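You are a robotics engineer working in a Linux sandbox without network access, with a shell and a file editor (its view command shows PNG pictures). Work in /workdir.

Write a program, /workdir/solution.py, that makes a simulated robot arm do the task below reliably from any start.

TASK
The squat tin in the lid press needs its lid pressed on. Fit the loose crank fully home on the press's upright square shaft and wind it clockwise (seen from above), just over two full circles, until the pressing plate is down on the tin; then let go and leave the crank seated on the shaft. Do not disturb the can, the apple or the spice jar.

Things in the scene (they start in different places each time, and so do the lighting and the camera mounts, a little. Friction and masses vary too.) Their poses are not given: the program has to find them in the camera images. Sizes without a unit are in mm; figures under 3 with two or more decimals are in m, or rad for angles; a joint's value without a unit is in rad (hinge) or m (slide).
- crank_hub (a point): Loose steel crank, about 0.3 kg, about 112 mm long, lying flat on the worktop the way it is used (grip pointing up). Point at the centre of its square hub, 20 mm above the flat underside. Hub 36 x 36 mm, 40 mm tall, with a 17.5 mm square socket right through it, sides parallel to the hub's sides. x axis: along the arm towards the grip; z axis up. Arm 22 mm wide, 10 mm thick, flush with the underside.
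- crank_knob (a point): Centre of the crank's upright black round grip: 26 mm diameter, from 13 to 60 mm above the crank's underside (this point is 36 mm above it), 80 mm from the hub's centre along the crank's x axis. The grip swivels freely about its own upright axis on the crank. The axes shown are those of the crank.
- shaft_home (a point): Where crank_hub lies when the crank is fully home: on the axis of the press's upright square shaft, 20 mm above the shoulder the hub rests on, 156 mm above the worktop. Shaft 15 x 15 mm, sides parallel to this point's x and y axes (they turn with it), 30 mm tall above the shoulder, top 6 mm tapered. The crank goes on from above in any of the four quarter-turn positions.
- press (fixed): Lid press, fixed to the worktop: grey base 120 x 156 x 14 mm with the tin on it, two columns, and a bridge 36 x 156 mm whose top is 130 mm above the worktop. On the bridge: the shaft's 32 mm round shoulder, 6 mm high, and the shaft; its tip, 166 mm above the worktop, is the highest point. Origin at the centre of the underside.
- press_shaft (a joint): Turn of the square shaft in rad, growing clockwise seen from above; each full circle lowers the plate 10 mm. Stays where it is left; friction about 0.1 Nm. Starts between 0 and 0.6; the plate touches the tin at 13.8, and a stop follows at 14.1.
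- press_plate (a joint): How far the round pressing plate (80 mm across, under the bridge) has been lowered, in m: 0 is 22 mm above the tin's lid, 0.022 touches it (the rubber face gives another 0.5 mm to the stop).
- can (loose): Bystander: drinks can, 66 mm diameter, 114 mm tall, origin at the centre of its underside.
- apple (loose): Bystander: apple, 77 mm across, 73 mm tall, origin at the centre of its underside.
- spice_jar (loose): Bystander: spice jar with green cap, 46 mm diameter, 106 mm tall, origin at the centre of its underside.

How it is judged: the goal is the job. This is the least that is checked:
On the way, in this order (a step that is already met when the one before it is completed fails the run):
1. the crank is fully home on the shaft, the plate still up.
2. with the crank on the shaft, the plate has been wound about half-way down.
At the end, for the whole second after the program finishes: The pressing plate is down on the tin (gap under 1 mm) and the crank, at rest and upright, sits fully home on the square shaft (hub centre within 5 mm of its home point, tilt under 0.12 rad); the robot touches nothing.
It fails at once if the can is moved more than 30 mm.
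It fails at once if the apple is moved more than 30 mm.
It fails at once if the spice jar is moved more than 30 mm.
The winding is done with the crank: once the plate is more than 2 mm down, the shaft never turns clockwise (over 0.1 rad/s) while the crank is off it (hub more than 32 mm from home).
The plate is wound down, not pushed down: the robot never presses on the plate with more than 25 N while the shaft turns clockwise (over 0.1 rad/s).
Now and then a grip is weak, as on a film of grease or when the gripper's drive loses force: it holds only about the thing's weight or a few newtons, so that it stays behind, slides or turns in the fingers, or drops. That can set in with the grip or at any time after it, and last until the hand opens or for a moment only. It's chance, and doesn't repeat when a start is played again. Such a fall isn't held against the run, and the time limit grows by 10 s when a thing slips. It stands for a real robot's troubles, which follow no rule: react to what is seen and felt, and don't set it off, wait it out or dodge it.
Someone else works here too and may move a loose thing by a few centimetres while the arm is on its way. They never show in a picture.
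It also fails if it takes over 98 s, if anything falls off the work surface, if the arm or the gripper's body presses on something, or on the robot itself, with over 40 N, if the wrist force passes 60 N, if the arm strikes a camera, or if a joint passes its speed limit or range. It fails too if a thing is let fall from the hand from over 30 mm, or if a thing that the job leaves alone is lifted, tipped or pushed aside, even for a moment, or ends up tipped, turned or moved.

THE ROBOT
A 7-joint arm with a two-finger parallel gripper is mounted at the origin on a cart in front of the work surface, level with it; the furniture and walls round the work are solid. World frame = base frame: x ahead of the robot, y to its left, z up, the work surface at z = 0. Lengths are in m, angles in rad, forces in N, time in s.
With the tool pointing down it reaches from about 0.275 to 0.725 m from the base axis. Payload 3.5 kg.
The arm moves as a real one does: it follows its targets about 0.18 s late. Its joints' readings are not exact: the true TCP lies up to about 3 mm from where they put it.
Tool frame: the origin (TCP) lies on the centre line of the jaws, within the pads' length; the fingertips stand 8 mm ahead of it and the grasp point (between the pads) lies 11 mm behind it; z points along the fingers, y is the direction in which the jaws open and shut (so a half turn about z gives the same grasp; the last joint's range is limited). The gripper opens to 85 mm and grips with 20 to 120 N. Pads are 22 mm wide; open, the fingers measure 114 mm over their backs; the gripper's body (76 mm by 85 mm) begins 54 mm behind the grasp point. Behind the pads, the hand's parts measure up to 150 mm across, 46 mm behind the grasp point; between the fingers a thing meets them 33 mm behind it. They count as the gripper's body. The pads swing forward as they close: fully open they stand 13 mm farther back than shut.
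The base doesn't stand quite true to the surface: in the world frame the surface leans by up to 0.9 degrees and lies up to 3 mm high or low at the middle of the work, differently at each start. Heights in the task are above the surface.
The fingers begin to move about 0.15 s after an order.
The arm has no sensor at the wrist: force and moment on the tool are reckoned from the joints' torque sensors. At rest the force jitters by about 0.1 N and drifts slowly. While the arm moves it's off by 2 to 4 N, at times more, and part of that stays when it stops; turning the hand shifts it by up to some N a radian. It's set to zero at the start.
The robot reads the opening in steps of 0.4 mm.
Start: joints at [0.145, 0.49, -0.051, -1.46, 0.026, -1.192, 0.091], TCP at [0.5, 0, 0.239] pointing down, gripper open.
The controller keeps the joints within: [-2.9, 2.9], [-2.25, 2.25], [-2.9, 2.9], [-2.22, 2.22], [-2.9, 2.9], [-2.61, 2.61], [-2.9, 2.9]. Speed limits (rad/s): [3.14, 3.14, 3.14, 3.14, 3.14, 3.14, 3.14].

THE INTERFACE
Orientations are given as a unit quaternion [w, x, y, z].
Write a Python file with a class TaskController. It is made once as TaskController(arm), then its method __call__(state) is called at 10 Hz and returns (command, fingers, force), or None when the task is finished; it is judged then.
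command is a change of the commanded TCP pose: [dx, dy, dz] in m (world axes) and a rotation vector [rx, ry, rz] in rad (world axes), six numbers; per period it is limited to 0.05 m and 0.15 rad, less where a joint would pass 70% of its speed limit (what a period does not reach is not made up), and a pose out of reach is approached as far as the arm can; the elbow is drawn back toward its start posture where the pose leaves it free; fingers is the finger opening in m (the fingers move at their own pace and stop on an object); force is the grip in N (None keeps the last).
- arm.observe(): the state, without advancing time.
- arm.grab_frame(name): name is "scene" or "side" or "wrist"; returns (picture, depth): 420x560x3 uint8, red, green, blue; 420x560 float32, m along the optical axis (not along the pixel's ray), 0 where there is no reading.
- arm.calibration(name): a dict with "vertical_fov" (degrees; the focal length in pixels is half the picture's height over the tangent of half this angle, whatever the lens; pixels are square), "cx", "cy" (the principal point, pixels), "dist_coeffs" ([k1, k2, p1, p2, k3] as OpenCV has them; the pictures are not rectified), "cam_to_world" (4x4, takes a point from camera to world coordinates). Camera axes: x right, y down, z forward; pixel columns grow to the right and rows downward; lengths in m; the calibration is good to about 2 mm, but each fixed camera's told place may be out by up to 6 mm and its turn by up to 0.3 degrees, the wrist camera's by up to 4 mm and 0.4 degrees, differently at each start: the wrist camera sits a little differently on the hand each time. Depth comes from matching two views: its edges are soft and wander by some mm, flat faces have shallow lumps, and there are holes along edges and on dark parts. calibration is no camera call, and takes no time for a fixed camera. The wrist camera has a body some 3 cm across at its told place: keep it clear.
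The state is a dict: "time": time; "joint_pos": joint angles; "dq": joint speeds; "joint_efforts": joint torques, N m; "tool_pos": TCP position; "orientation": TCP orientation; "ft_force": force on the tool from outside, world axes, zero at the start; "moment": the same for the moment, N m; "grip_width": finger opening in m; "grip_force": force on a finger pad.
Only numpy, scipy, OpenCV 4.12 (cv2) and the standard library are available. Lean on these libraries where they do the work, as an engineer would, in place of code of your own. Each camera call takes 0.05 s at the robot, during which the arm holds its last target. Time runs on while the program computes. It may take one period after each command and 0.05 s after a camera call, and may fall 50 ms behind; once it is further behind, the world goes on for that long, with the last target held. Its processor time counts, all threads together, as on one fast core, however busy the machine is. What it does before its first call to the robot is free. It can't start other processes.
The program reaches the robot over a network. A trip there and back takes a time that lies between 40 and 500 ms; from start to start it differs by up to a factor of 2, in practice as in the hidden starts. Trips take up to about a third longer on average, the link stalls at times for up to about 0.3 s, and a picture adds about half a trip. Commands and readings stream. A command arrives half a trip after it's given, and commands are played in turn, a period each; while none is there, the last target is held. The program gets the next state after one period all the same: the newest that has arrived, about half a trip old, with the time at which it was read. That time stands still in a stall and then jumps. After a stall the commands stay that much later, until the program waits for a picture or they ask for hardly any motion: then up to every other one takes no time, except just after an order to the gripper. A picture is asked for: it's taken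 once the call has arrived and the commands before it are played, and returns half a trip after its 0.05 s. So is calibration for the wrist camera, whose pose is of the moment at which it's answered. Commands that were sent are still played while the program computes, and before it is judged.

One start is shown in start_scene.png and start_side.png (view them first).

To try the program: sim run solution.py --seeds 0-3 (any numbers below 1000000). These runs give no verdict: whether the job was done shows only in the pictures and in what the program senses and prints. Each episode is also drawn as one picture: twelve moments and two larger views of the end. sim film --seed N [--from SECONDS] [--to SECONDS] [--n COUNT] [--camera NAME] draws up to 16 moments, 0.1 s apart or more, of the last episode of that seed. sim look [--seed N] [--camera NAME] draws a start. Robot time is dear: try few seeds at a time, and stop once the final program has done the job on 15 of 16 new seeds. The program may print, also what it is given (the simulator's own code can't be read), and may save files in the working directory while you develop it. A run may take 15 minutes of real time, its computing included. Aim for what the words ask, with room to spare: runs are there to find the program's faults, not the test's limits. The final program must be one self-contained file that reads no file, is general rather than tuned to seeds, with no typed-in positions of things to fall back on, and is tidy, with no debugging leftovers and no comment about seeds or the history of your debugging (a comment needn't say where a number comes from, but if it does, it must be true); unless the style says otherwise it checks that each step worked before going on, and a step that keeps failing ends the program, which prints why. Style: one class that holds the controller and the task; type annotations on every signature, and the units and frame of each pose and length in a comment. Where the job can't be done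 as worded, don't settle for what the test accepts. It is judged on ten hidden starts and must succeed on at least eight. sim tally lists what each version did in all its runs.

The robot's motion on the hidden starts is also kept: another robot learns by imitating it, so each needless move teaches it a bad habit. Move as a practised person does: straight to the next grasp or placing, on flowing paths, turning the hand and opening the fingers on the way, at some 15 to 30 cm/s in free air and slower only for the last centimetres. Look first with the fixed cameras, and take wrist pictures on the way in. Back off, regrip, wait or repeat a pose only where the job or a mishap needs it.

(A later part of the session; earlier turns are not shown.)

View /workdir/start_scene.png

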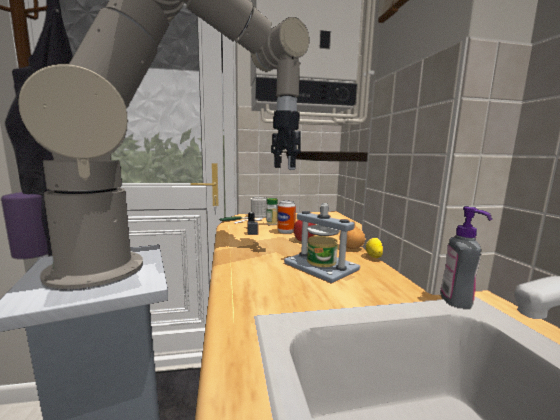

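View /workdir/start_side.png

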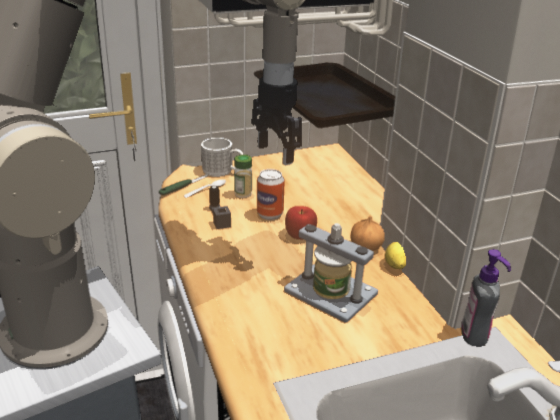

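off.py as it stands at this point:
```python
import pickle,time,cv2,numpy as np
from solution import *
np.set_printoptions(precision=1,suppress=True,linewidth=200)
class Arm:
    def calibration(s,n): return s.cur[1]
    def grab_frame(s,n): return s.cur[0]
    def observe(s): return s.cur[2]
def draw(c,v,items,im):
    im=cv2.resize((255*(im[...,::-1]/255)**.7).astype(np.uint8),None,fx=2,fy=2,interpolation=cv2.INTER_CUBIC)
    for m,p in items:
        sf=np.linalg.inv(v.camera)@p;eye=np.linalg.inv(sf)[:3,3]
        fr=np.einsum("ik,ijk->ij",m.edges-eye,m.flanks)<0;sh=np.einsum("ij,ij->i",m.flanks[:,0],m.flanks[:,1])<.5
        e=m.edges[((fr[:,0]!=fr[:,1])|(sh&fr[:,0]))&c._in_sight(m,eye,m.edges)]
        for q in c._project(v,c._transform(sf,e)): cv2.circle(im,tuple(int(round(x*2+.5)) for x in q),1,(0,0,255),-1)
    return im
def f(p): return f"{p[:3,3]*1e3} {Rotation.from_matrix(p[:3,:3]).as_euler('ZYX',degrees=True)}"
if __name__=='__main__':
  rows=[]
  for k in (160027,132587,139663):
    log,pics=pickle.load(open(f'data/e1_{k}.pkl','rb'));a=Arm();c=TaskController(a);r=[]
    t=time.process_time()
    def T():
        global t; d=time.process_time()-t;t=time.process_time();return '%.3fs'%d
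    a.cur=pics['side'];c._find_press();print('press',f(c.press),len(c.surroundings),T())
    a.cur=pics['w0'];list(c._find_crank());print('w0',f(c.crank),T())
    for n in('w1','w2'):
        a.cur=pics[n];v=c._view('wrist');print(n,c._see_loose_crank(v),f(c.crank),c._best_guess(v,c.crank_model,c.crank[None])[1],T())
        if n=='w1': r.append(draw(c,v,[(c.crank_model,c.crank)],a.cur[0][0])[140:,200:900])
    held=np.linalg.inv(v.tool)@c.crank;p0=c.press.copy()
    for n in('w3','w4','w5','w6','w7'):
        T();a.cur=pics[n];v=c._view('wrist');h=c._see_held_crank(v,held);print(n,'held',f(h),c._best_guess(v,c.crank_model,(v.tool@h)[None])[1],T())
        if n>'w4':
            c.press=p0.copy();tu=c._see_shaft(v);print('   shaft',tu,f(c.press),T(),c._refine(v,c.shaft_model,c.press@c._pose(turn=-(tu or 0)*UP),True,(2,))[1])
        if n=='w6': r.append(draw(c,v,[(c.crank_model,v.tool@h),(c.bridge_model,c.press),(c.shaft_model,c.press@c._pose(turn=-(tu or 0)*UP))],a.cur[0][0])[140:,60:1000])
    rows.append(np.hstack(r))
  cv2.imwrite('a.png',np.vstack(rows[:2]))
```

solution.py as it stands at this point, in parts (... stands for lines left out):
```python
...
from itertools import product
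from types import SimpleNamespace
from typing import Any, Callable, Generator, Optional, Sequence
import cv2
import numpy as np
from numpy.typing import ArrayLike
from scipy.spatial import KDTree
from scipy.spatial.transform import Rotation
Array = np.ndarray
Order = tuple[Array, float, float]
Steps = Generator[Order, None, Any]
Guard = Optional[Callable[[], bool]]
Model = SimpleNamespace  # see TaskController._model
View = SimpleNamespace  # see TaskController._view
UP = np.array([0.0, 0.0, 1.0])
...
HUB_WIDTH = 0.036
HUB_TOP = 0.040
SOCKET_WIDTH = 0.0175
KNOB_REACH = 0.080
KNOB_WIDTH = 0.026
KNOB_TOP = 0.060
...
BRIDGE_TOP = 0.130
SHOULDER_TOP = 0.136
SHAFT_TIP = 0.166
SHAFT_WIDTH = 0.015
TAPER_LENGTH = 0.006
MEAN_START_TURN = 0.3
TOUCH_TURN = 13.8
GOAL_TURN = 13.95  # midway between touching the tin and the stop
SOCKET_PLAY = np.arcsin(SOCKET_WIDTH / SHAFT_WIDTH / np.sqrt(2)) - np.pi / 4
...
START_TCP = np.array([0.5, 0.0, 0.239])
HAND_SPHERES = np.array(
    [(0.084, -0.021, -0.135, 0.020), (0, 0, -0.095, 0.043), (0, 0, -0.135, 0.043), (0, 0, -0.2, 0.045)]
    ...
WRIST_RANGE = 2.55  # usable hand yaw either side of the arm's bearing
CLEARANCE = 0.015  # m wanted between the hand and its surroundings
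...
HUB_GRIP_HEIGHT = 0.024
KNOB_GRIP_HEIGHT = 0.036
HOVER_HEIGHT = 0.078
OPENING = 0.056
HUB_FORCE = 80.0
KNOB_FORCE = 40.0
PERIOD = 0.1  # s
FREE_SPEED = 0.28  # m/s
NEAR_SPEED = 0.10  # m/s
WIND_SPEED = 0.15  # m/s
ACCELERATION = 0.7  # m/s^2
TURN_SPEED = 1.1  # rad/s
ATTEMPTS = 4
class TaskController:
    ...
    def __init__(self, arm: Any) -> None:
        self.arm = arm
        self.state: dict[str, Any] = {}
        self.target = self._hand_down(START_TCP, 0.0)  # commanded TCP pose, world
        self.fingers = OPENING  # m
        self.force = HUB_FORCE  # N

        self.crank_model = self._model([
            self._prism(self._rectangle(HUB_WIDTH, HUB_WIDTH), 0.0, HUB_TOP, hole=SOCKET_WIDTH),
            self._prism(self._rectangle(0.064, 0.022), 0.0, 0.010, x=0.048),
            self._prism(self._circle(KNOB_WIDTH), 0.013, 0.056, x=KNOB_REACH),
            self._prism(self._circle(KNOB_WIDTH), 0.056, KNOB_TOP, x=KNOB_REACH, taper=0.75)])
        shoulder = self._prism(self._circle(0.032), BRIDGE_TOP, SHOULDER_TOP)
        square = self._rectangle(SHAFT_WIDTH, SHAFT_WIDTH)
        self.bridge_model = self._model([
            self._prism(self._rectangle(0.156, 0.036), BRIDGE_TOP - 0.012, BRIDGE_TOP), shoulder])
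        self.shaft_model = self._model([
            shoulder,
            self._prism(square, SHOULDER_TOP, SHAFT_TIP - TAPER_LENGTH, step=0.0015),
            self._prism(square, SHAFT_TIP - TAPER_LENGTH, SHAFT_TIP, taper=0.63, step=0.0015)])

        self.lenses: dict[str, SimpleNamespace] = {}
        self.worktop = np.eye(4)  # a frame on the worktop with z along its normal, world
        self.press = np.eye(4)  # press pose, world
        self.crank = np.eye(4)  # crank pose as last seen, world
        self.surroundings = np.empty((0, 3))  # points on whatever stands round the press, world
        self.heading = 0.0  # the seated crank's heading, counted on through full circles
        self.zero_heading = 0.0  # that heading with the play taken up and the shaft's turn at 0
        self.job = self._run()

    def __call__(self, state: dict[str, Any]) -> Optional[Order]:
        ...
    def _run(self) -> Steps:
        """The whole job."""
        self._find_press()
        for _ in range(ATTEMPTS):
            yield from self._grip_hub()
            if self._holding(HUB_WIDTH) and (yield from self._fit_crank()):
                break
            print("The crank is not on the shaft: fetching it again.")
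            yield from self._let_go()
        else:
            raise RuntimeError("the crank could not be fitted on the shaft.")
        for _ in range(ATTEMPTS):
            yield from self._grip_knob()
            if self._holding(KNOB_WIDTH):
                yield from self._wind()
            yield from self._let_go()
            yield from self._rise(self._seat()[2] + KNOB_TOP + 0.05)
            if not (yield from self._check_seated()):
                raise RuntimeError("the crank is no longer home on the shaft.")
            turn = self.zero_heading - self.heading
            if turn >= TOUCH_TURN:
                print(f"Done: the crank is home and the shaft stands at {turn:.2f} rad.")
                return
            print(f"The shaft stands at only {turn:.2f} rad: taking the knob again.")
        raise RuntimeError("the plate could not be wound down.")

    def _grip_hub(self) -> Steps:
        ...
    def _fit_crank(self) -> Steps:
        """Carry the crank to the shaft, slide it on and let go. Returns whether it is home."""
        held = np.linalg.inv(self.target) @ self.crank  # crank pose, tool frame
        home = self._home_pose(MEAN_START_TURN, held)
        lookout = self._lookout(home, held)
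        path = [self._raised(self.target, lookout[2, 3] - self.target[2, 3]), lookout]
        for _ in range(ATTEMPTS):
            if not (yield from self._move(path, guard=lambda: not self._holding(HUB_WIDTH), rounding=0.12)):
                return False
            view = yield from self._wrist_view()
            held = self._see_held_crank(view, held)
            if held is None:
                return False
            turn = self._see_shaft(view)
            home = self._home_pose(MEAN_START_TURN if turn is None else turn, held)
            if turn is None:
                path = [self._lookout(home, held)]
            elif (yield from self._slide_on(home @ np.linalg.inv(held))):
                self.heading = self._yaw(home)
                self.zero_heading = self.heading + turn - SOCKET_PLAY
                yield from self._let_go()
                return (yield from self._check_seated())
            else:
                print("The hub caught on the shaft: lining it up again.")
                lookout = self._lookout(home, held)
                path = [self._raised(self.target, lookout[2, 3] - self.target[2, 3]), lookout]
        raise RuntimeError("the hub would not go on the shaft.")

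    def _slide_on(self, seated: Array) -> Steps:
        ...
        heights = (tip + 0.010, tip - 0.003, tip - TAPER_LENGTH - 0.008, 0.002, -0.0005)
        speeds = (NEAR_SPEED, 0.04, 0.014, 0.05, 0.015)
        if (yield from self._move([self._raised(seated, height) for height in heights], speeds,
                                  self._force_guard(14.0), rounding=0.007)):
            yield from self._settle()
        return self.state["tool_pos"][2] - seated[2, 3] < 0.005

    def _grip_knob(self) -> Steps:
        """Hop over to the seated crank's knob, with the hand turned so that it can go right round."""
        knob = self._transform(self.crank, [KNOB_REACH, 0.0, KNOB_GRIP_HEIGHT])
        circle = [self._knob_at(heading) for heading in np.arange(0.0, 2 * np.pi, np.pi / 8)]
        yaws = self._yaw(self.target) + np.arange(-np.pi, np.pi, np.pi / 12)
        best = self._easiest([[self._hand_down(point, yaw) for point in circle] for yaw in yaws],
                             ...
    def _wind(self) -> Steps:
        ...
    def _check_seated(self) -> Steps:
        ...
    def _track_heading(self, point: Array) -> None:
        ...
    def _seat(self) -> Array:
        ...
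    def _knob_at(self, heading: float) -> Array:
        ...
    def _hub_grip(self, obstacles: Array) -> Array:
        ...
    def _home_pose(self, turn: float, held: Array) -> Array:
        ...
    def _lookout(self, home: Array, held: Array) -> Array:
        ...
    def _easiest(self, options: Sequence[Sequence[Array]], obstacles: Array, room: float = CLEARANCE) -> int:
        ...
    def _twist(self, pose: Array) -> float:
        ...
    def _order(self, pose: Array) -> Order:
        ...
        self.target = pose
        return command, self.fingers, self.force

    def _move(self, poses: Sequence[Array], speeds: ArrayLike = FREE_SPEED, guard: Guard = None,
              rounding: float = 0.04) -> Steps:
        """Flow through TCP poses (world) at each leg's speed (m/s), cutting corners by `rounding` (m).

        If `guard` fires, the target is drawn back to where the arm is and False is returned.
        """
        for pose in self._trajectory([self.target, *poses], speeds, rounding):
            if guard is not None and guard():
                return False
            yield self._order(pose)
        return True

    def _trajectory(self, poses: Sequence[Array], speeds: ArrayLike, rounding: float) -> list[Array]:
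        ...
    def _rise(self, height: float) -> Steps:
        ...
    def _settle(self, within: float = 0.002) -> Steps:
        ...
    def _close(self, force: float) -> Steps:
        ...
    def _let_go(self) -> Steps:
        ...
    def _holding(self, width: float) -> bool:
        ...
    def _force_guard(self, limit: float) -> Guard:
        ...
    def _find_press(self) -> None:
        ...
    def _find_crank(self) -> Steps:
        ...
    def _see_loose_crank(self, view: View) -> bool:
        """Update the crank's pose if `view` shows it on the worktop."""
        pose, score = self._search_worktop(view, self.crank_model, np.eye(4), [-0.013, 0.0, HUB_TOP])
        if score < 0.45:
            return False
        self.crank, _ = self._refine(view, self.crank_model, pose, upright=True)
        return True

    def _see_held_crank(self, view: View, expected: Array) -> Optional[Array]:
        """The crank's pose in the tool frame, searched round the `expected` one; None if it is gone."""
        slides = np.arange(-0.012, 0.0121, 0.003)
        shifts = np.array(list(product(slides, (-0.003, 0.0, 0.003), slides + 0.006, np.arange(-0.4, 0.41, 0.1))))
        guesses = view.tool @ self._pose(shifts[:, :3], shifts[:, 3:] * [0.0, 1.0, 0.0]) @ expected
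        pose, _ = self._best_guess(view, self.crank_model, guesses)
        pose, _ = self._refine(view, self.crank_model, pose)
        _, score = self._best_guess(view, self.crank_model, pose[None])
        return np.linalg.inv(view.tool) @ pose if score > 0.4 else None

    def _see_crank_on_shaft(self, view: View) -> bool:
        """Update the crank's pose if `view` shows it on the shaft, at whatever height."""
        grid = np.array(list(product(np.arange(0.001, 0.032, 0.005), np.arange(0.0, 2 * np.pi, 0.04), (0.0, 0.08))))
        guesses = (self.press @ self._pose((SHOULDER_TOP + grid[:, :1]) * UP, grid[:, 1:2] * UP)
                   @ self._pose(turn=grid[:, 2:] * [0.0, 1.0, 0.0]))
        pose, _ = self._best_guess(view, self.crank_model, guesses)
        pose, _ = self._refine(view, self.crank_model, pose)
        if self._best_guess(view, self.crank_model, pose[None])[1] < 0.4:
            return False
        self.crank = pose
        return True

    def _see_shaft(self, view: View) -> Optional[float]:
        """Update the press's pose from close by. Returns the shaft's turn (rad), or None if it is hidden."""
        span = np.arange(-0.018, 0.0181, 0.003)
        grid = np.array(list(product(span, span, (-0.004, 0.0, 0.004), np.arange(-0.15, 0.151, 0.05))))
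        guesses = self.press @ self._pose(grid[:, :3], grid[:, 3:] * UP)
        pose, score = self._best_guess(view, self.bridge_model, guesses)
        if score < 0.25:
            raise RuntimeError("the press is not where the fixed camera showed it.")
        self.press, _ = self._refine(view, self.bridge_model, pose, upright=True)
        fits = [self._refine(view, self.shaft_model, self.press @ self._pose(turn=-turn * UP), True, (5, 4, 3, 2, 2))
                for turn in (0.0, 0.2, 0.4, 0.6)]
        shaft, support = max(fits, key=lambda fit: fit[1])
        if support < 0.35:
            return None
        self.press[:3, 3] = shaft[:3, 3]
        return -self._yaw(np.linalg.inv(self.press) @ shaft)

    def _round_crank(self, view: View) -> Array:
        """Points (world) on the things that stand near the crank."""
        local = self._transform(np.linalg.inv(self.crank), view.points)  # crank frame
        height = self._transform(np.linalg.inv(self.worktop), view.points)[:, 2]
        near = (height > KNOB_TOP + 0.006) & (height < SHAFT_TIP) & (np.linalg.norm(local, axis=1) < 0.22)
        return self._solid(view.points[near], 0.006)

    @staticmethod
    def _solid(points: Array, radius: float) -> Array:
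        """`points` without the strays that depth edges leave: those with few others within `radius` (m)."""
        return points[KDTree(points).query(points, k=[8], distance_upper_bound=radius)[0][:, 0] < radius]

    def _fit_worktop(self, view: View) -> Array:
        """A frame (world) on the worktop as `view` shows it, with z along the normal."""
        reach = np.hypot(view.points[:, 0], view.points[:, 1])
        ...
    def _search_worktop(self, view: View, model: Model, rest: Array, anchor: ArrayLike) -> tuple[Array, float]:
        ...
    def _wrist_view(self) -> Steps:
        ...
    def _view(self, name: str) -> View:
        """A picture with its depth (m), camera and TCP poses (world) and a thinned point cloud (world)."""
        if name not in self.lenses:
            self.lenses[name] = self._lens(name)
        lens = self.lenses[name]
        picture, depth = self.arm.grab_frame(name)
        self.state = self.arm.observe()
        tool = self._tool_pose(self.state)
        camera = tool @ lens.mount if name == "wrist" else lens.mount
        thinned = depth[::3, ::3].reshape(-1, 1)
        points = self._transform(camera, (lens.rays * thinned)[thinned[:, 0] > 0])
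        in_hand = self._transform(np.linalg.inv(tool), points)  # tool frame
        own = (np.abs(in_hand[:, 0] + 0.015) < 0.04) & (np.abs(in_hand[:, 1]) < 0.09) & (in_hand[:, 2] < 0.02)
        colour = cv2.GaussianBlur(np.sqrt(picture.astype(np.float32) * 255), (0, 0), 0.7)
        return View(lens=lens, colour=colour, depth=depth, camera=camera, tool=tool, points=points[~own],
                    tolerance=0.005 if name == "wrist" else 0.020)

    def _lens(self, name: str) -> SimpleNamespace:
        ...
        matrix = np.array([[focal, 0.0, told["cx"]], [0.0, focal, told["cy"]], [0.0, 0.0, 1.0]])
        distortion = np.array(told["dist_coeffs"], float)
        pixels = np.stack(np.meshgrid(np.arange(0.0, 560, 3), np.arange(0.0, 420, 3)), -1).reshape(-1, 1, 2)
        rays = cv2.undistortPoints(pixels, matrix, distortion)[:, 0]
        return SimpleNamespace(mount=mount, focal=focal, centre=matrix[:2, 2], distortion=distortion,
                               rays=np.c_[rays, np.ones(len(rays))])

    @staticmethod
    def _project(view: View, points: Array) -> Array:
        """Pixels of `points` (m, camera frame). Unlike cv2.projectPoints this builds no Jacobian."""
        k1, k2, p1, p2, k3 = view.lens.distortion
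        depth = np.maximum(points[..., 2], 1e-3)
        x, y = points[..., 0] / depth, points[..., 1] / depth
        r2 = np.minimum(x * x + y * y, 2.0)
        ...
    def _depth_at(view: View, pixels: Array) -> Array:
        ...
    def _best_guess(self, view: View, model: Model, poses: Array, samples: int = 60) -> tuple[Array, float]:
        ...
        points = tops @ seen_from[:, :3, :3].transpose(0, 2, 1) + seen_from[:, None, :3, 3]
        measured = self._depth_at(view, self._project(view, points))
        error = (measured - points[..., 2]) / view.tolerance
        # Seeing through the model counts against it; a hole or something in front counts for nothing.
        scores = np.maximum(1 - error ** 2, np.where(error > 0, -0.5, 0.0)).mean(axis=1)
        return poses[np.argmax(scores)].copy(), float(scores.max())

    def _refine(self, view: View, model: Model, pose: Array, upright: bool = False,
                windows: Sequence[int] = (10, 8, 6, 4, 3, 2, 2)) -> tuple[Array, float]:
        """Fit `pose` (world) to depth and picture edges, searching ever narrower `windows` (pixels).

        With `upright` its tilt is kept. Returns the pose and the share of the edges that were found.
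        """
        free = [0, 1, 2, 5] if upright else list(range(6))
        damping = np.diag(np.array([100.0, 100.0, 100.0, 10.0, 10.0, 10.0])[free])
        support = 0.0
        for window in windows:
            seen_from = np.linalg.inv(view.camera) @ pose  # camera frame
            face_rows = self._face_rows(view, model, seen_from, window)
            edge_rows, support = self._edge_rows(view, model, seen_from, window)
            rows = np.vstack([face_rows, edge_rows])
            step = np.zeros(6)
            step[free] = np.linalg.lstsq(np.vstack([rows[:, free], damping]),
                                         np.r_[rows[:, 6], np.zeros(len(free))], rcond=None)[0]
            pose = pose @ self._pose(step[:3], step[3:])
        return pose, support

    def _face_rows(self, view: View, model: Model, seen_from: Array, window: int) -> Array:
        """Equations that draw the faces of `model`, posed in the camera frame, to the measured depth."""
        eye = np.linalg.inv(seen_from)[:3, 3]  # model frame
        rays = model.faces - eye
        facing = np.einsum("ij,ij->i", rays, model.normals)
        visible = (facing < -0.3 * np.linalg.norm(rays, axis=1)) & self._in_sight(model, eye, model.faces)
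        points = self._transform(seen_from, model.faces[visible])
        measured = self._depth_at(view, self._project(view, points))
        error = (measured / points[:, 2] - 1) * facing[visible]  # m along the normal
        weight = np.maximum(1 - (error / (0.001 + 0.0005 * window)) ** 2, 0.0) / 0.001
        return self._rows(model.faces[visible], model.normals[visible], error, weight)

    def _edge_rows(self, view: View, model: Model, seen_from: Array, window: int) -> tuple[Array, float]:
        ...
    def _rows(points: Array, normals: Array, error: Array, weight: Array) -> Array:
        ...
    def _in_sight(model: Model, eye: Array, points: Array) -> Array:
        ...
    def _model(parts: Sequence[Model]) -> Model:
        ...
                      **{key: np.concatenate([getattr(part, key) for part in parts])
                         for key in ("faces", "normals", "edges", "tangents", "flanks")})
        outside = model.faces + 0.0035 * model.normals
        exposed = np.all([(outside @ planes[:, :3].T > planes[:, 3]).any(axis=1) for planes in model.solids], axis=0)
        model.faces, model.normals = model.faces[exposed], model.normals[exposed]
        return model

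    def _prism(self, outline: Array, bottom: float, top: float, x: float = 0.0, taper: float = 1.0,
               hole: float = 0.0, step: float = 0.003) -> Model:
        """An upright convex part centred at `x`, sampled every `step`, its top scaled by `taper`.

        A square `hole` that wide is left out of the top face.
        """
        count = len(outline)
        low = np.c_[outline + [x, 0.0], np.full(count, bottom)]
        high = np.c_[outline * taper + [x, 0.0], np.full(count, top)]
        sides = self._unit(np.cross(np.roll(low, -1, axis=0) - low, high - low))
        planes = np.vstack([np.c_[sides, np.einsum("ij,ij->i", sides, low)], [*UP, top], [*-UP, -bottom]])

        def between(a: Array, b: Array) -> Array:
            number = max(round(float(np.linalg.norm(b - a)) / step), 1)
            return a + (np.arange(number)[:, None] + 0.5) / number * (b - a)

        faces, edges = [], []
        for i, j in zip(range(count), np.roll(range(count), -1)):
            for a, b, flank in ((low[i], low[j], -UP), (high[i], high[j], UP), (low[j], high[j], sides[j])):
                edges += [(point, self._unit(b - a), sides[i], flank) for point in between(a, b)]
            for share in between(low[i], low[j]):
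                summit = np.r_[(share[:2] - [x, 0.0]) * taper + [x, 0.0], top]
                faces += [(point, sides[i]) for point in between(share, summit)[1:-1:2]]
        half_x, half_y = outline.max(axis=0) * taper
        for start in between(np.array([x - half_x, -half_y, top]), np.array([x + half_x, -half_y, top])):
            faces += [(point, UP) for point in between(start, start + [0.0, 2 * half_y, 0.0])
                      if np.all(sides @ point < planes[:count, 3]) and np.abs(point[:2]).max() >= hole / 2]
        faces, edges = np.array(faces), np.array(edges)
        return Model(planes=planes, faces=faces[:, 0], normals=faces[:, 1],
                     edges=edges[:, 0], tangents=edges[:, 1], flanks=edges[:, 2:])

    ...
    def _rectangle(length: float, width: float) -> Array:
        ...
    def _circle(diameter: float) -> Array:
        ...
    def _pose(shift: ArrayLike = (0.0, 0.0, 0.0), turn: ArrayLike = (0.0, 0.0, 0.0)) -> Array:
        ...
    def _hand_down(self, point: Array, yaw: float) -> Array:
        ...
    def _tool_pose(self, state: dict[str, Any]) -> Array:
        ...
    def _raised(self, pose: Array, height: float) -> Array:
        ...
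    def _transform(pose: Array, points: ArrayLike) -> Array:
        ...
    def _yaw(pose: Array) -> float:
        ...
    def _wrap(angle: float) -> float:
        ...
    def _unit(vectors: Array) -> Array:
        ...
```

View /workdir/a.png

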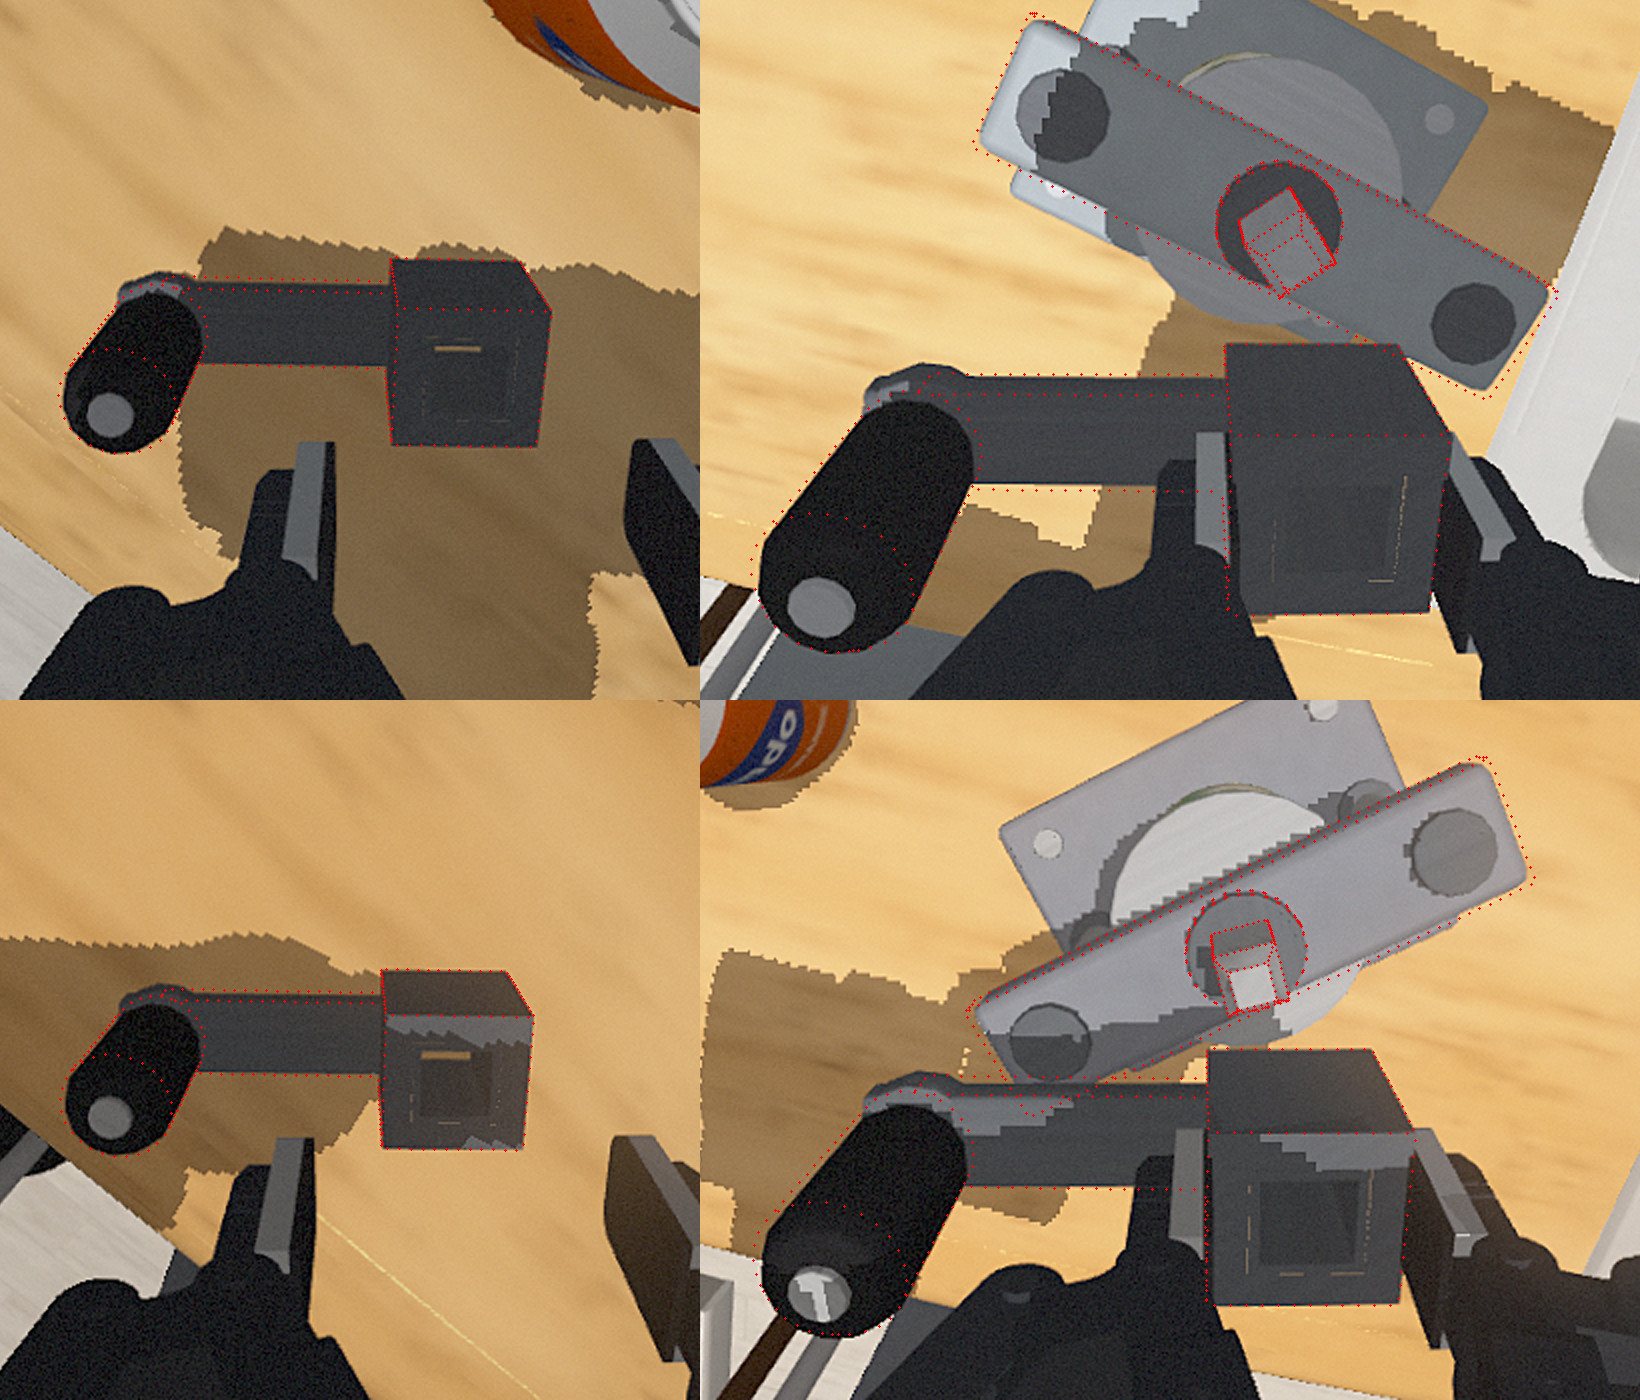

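```bash
cd /workdir; cat > ed.py <<'E'
s=open('solution.py').read()
def rep(a,b,n=1):
    global s
    assert s.count(a)>=1,a
    assert n==0 or s.count(a)==n,(a,s.count(a))
    s=s.replace(a,b)
def span(a,b,new):
    global s
    i=s.index(a);j=s.index(b,i);s=s[:i]+new+s[j:]
def save(): open('solution.py','w').write(s)
E
cat > p.py <<'E'
from ed import *
span("        self.crank_model = self._model([","        self.lenses:",'''        # Each part is a stack of outlines and their heights (m, crank, press or shaft frame).
        box, disc = self._rectangle, self._circle
        hub, square = box(HUB_WIDTH, HUB_WIDTH), box(SHAFT_WIDTH, SHAFT_WIDTH)
        self.crank_model = self._model([
            self._part([(hub, 0.0), (hub, HUB_TOP)], hole=SOCKET_WIDTH),
            self._part([(box(0.060, 0.018), 0.0), (box(0.060, 0.022), 0.002),
                        (box(0.060, 0.022), 0.008), (box(0.060, 0.018), 0.010)], x=0.046),
            self._part([(disc(KNOB_WIDTH), 0.0), (disc(KNOB_WIDTH), 0.010)], x=KNOB_REACH),
            self._part([(disc(KNOB_WIDTH), 0.015), (disc(KNOB_WIDTH), 0.053), (disc(0.018), KNOB_TOP)],
                       x=KNOB_REACH)])
        shoulder = self._part([(disc(0.032), BRIDGE_TOP), (disc(0.032), SHOULDER_TOP)])
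        self.bridge_model = self._model([shoulder, self._part(
            [(box(0.152, 0.032), 0.118), (box(0.156, 0.036), 0.120),
             (box(0.156, 0.036), 0.128), (box(0.152, 0.032), BRIDGE_TOP)])])
        self.shaft_model = self._model([shoulder, self._part(
            [(square, SHOULDER_TOP), (square, SHAFT_TIP - TAPER_LENGTH), (box(0.0095, 0.0095), SHAFT_TIP)],
            step=0.0015)])

''')
span("    def _prism(","    @staticmethod\n    def _rectangle",'''    def _part(self, levels: Sequence[tuple[Array, float]], x: float = 0.0, hole: float = 0.0,
              step: float = 0.003) -> Model:
        """A convex part through `levels` (outline, height), centred at `x` and sampled every `step`.

        A square `hole` that wide is left out of the top face.
        """
        def between(a: Array, b: Array) -> Array:
            count = max(round(float(np.linalg.norm(b - a, axis=-1).max()) / step), 1)
            return np.array([a + (i + 0.5) / count * (b - a) for i in range(count)])

        rings = np.array([np.c_[outline + [x, 0.0], np.full(len(outline), z)] for outline, z in levels])
        onward = np.roll(rings, -1, axis=1)
        sides = self._unit(np.cross(onward[:-1] - rings[:-1], rings[1:] - rings[:-1]))
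        walls = np.c_[sides.reshape(-1, 3), (sides * rings[:-1]).sum(axis=2).ravel()]
        bands = np.concatenate([np.broadcast_to(-UP, sides[:1].shape), sides, np.broadcast_to(UP, sides[:1].shape)])
        faces, edges = [], []
        for k, i in np.ndindex(rings.shape[:2]):
            a, b = rings[k, i], onward[k, i]
            edges += [(point, self._unit(b - a), bands[k, i], bands[k + 1, i]) for point in between(a, b)]
            if k < len(sides):
                c = rings[k + 1, i]
                edges += [(point, self._unit(c - a), sides[k, i], sides[k, i - 1]) for point in between(a, c)]
                for foot, head in between(rings[k:k + 2, i], onward[k:k + 2, i]):
                    faces += [(point, sides[k, i]) for point in between(foot, head)[1:-1]]
        low, high = rings[-1].min(axis=0), rings[-1].max(axis=0)
        for start in between(low, np.r_[high[0], low[1:]]):
            faces += [(point, UP) for point in between(start, np.r_[start[0], high[1:]])
                      if np.all(walls[:, :3] @ point < walls[:, 3]) and np.abs(point[:2]).max() >= hole / 2]
        faces, edges = np.array(faces), np.array(edges)
        return Model(planes=np.vstack([walls, [*UP, levels[-1][1]], [*-UP, -levels[0][1]]]),
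                     faces=faces[:, 0], normals=faces[:, 1],
                     edges=edges[:, 0], tangents=edges[:, 1], flanks=edges[:, 2:])

''')
rep('pose: Array, upright: bool = False,','pose: Array, turns: str,')
rep('With `upright` its tilt is kept. Returns the pose and the share of the edges that were found.','It may turn about the model axes named in `turns`. Returns the pose and the share of edges found.')
rep('free = [0, 1, 2, 5] if upright else list(range(6))','free = [0, 1, 2] + [3 + "xyz".index(axis) for axis in turns]')
rep('upright=True','"z"',2)
rep('UP), True, (5','UP), "z", (5')
rep('''        pose, _ = self._refine(view, self.crank_model, pose)
        _, score''','''        pose, _ = self._refine(view, self.crank_model, pose, "x")
        _, score''')
rep('self._refine(view, self.crank_model, pose)','self._refine(view, self.crank_model, pose, "xyz")')
rep('''# crank pose, tool frame
        home =''','''# crank pose, tool frame
        held[:3, :3] = np.round(held[:3, :3])  # the pads square it up
        home =''')
rep('''self._best_guess(view, self.bridge_model, guesses)
''','''self._best_guess(view, self.bridge_model, guesses, 200)
''')
rep('''        fits = [''','''        slides = self._pose(np.arange(-0.020, 0.0201, 0.001)[:, None] * [1.0, 0.0, 0.0])
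        pose, _ = self._best_guess(view, self.shaft_model, self.press @ slides, 200)
        fits = [''')
rep('self.shaft_model, self.press @ self._pose(turn=-turn','self.shaft_model, pose @ self._pose(turn=-turn')
rep(', 0.0) / 0.001\n',', 0.0) / 0.0006\n')
rep("If `guard` fires, the target is drawn back to where the arm is and False is returned.","Returns False if `guard` fired and the move was broken off.")
save()
E
python3 p.py; sed -i 's/UP),True,(2,)/UP),"z",(2,)/; s/;p0=c.press.copy()/;held[:3,:3]=np.round(held[:3,:3]);p0=c.press.copy()/' off.py; OMP_NUM_THREADS=1 OPENBLAS_NUM_THREADS=1 python3 off.py
cat > wrap.txt <<'E'

import pickle as _pk
_Base=TaskController
np.set_printoptions(precision=1,suppress=True,linewidth=200)
def _f(p): return None if p is None else f"{p[:3,3]*1e3} {Rotation.from_matrix(p[:3,:3]).as_euler('ZYX',degrees=True)}"
class _Arm:
    def __init__(s,a): s.a=a;s.pics=[];s.cal={}
    def observe(s): return s.a.observe()
    def calibration(s,n): c=s.a.calibration(n);s.cal[n]=(c,s.a.observe());return c
    def grab_frame(s,n): f=s.a.grab_frame(n);s.pics.append((n,f,s.a.observe()));return f
class TaskController(_Base):
    def __init__(s,arm): super().__init__(_Arm(arm));s.log=[];s.ph='';s.fits=[]
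    def __call__(s,st):
        r=None
        try: r=super().__call__(st)
        finally:
            s.log.append((st,s.target.copy(),s.ph))
            if r is None:
                k=int(abs(s.arm.cal['side'][0]['cam_to_world'][0][3])*1e6);print('key',k)
                _pk.dump((s.log,s.arm.pics,s.arm.cal,s.fits),open(f'/workdir/data/r_{k}.pkl','wb'))
        return r
    def P(s,*a): print('%.1f'%s.state['time'],*a)
    def N(s,m,p): s.fits.append((len(s.arm.pics)-1,m,p.copy()))
    def _see_loose_crank(s,v): r=super()._see_loose_crank(v);s.P('loose',r,_f(s.crank));s.N('crank_model',s.crank);return r
    def _see_held_crank(s,v,e):
        r=super()._see_held_crank(v,e);s.P('held',_f(r))
        if r is not None: s.N('crank_model',v.tool@r)
        return r
    def _see_shaft(s,v):
        p=s.press.copy();r=super()._see_shaft(v);s.P('shaft',r and round(r,3),_f(s.press),'coarse err',(p-s.press)[:3,3]*1e3);s.N('shaft_model',s.press@s._pose(turn=-(r or 0)*UP));return r
    def _see_crank_on_shaft(s,v): r=super()._see_crank_on_shaft(v);s.P('onshaft',r,_f(np.linalg.inv(s.press)@s.crank@s._pose(.02*UP)),'%.2f'%s._best_guess(v,s.crank_model,s.crank[None])[1]);s.N('crank_model',s.crank);return r
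def _w(n):
    def g(s,*a):
        o=s.ph;s.ph=n;i=len(s.log);f0=s.state['ft_force'];r=yield from getattr(_Base,n)(s,*a);s.ph=o
        s.P(n,r,'peak %.0f'%max([np.linalg.norm(l[0]['ft_force']-f0) for l in s.log[i:]]+[0]),'yaw %.0f'%np.degrees(s._yaw(s.target)),'w %.1f'%(s.state['grip_width']*1e3));return r
    setattr(TaskController,n,g)
for _n in('_grip_hub','_slide_on','_grip_knob','_wind'): _w(_n)
E
cat > go.sh <<'E'
cat solution.py wrap.txt $2 > dbg.py; sim run dbg.py --seeds $1 | grep -v "^  printed" | sed 's/(forces smoothed.*limit)//'
E
bash go.sh 0-3
```

```text
press [ 507.3 -235.8   -3.2] [-118.5    0.5   -0.1] 1893 0.029s
w0 [470.3 122.    6.4] [119.2  -0.8  -0.3] 0.044s
w1 True [472.7 119.5   5.9] [119.   -0.8  -0.3] 0.6237625033251023 0.037s
w2 False [472.7 119.5   5.9] [119.   -0.8  -0.3] 0.5941229230751129 0.023s
w3 held [ 0.1  0.4 24.5] [ -90.     0.  -179.8] 0.571218077951551 0.031s
w4 held [ 0.3  0.4 24.6] [-90.    0.  179.8] 0.5191257663881714 0.030s
w5 held [ 0.3  0.4 24.6] [-90.    0.  179.8] 0.6164504690681665 0.031s
   shaft 0.4957399227478366 [ 507.8 -236.4    2.4] [-117.4    0.7   -0.5] 0.106s 0.7855319976806641
w6 held [ 0.3  0.4 24.5] [-90.    0.  179.7] 0.6480789411181024 0.031s
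   shaft 0.5036987911902913 [ 508.4 -236.4    2.7] [-117.3    0.7   -0.5] 0.087s 0.69309401512146
w7 held [ 0.2  0.4 24.7] [-90.   0. 180.] 0.6849294571024707 0.032s
   shaft None [ 509.6 -236.4    3.8] [-117.3    0.7   -0.5] 0.084s 0.1561686098575592
press [ 495.4 -162.2   -1.1] [-62.3   0.1  -0.7] 1186 0.020s
w0 [441.4 157.9   3.5] [119.6  -0.5   0.7] 0.039s
w1 True [442.  156.1   2.7] [119.6  -0.5   0.7] 0.6569880226486126 0.034s
w2 False [442.  156.1   2.7] [119.6  -0.5   0.7] 0.6711891242238917 0.019s
w3 held [-4.2 -3.4 31.2] [ -90.     0.  -178.6] 0.6456518302492421 0.031s
w4 held [-4.3 -3.2 31.2] [ -90.     0.  -178.3] 0.6953458740650353 0.031s
w5 held [-4.2 -3.4 31.3] [ -90.     0.  -178.4] 0.6542860374281751 0.030s
   shaft 0.15629760133110593 [ 502.3 -152.     1.8] [-64.2   0.5  -0.7] 0.081s 0.8603855967521667
w6 held [-4.3 -3.4 31.2] [ -90.     0.  -178.3] 0.6541889546999005 0.029s
   shaft 0.1926358443240572 [ 502.6 -151.5    2.1] [-64.    0.5  -0.7] 0.081s 0.8205327987670898
w7 held [-4.2 -3.4 31.2] [ -90.     0.  -178.3] 0.6714697623402686 0.029s
   shaft None [ 503.9 -151.3    3.1] [-64.    0.5  -0.7] 0.080s 0.1655392199754715
press [ 493.2 -232.3   -0.9] [-117.7    0.9    0.2] 1798 0.020s
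w0 [459.8  57.2   1.7] [94.1 -0.5 -0.2] 0.040s
w1 True [476.4  48.2   1.2] [93.9 -0.5 -0.2] 0.6410494526670301 0.034s
w2 True [477.9  48.6   1.8] [94.3 -0.5 -0.2] 0.6556847585346108 0.039s
w3 held [17.7  3.1 25.1] [ -90.     0.  -179.7] 0.6634067178517389 0.029s
w4 held [17.6  3.8 25.1] [ -90.     0.  -179.5] 0.6160137698864563 0.031s
w5 held [17.6  3.  25.1] [ -90.     0.  -179.4] 0.597189636718215 0.031s
   shaft 0.3971481941780225 [ 489.4 -234.3   -0.7] [-113.2    0.5   -0.1] 0.081s 0.7117189764976501
w6 held [17.2  2.7 25.1] [ -90.     0.  -177.3] 0.6148489005753961 0.029s
   shaft 0.4269721292499682 [ 489.2 -234.4   -1.3] [-113.3    0.5   -0.1] 0.072s 0.347859650850296
w7 held [17.7  2.9 25.2] [ -90.     0.  -179.7] 0.6069296666143185 0.029s
seed 0: ran (24.3 s, 0.22 s of it while the program computed)
  peaks : {'wrist_N': 16.56, 'joint_speed': 0.25}
    0.6 loose True [470.5 121.8   6.2] [119.3  -0.8  -0.3]
    2.5 loose True [472.5 119.3   5.7] [119.2  -0.8  -0.3]
    3.9 _grip_hub None peak 7 yaw 29 w 34.3
    6.9 held [ 0.8  0.5 24. ] [-90.    0.  179.8]
    6.9 shaft 0.433 [ 509.2 -237.3    2.7] [-117.3    0.7   -0.5] coarse err [-1.9  1.5 -1.9]
    9.4 _slide_on True peak 5 yaw 38 w 34.3
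    10.1 onshaft True [ -0.5  -0.8 157.3] [-115.6    3.5    0.6] 0.72
    12.2 _grip_knob None peak 5 yaw 38 w 24.7
    21.0 _wind None peak 13 yaw 38 w 24.7
    22.9 onshaft True [ -0.1   0.1 156.2] [-175.7    0.9    0.6] 0.43
    Done: the crank is home and the shaft stands at 13.88 rad.
    key 160027
seed 1: ran (25.82 s, 0.23 s of it while the program computed)
  peaks : {'wrist_N': 20.24, 'joint_speed': 0.22}
    0.6 loose True [441.9 157.2   3.4] [119.8  -0.5   0.7]
    2.6 loose True [442.5 156.1   2.8] [119.6  -0.5   0.7]
    4.0 _grip_hub None peak 6 yaw 30 w 34.3
    6.8 held [-0.  -3.4 24.8] [ -90.     0.  -179.2]
    6.8 shaft 0.196 [ 502.5 -151.9    2. ] [-64.    0.5  -0.7] coarse err [ -7.1 -10.3   0.1]
    9.4 _slide_on True peak 4 yaw 15 w 34.3
    10.1 onshaft True [ -0.9   0.3 156.9] [169.    2.9  -0.2] 0.62
    12.2 _grip_knob None peak 9 yaw 15 w 24.7
    21.2 _wind None peak 17 yaw 15 w 24.3
    23.0 onshaft False [ -0.9   0.3 156.9] [169.    2.9  -0.2] 0.04
    24.5 onshaft True [ -0.6  -0.7 156. ] [95.9  0.2 -0. ] 0.52
    Done: the crank is home and the shaft stands at 13.85 rad.
    key 132587
seed 2: ran (23.59 s, 0.34 s of it while the program computed)
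  peaks : {'wrist_N': 19.16, 'joint_speed': 0.36}; upsets: ['crank was moved 19 mm at 1.2 s']
    0.5 loose True [459.7  57.1   1.7] [93.9 -0.5 -0.2]
    2.2 loose True [476.6  48.1   1. ] [93.9 -0.5 -0.2]
    3.7 _grip_hub None peak 5 yaw 4 w 34.7
    6.5 held [ 0.8 -0.2 24.1] [-90.    0.  179.9]
    6.5 shaft 0.348 [ 490.4 -235.3   -1.9] [-113.2    0.5   -0.1] coarse err [2.8 3.1 1.4]
    9.0 _slide_on True peak 3 yaw 47 w 34.7
    9.6 onshaft True [ -0.6  -1.3 157.4] [-110.1    4.7   -0. ] 0.66
    11.7 _grip_knob None peak 4 yaw 47 w 25.1
    20.4 _wind None peak 14 yaw 47 w 24.7
    22.2 onshaft True [ -0.4   0.1 156.8] [-175.7    0.6    0. ] 0.47
    Done: the crank is home and the shaft stands at 13.88 rad.
    key 139663
seed 3: ran (25.33 s, 0.28 s of it while the program computed)
  peaks : {'wrist_N': 16.79, 'joint_speed': 0.29}; upsets: ['crank was moved 25 mm at 1.4 s']
    0.6 loose True [444.2 103.2   0.2] [136.4   0.2  -0.9]
    2.7 loose True [432.5 123.7  -0.2] [136.4   0.2  -0.9]
    4.4 _grip_hub None peak 3 yaw 46 w 34.7
    7.5 held [-0.1 -0.4 24.5] [-90.    0.  179.3]
    7.5 shaft 0.056 [ 482.3 -239.5   -1.3] [-85.1   0.4   0.8] coarse err [-3.3  0.6 -1.1]
    10.1 _slide_on True peak 3 yaw 92 w 34.3
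    10.9 onshaft True [ -0.2  -0.9 158. ] [-93.1   5.1   0.5] 0.64
    13.0 _grip_knob None peak 5 yaw 92 w 25.5
    21.9 _wind None peak 14 yaw 92 w 24.7
    24.0 onshaft True [ -0.2  -0.1 156.8] [-174.9    1.    -0.1] 0.45
    Done: the crank is home and the shaft stands at 13.86 rad.
    key 172352
seed 0 drawn, picture: /workdir/pics/film_14_0.png
seed 1 drawn, picture: /workdir/pics/film_14_1.png
seed 2 drawn, picture: /workdir/pics/film_14_2.png
seed 3 drawn, picture: /workdir/pics/film_14_3.png
4 run
Traceback (most recent call last):
  File "/workdir/off.py", line 33, in <module>
    c.press=p0.copy();tu=c._see_shaft(v);print('   shaft',tu,f(c.press),T(),c._refine(v,c.shaft_model,c.press@c._pose(turn=-(tu or 0)*UP),"z",(2,))[1])
                         ~~~~~~~~~~~~^^^
  File "/workdir/solution.py", line 469, in _see_shaft
    raise RuntimeError("the press is not where the fixed camera showed it.")
RuntimeError: the press is not where the fixed camera showed it.
```

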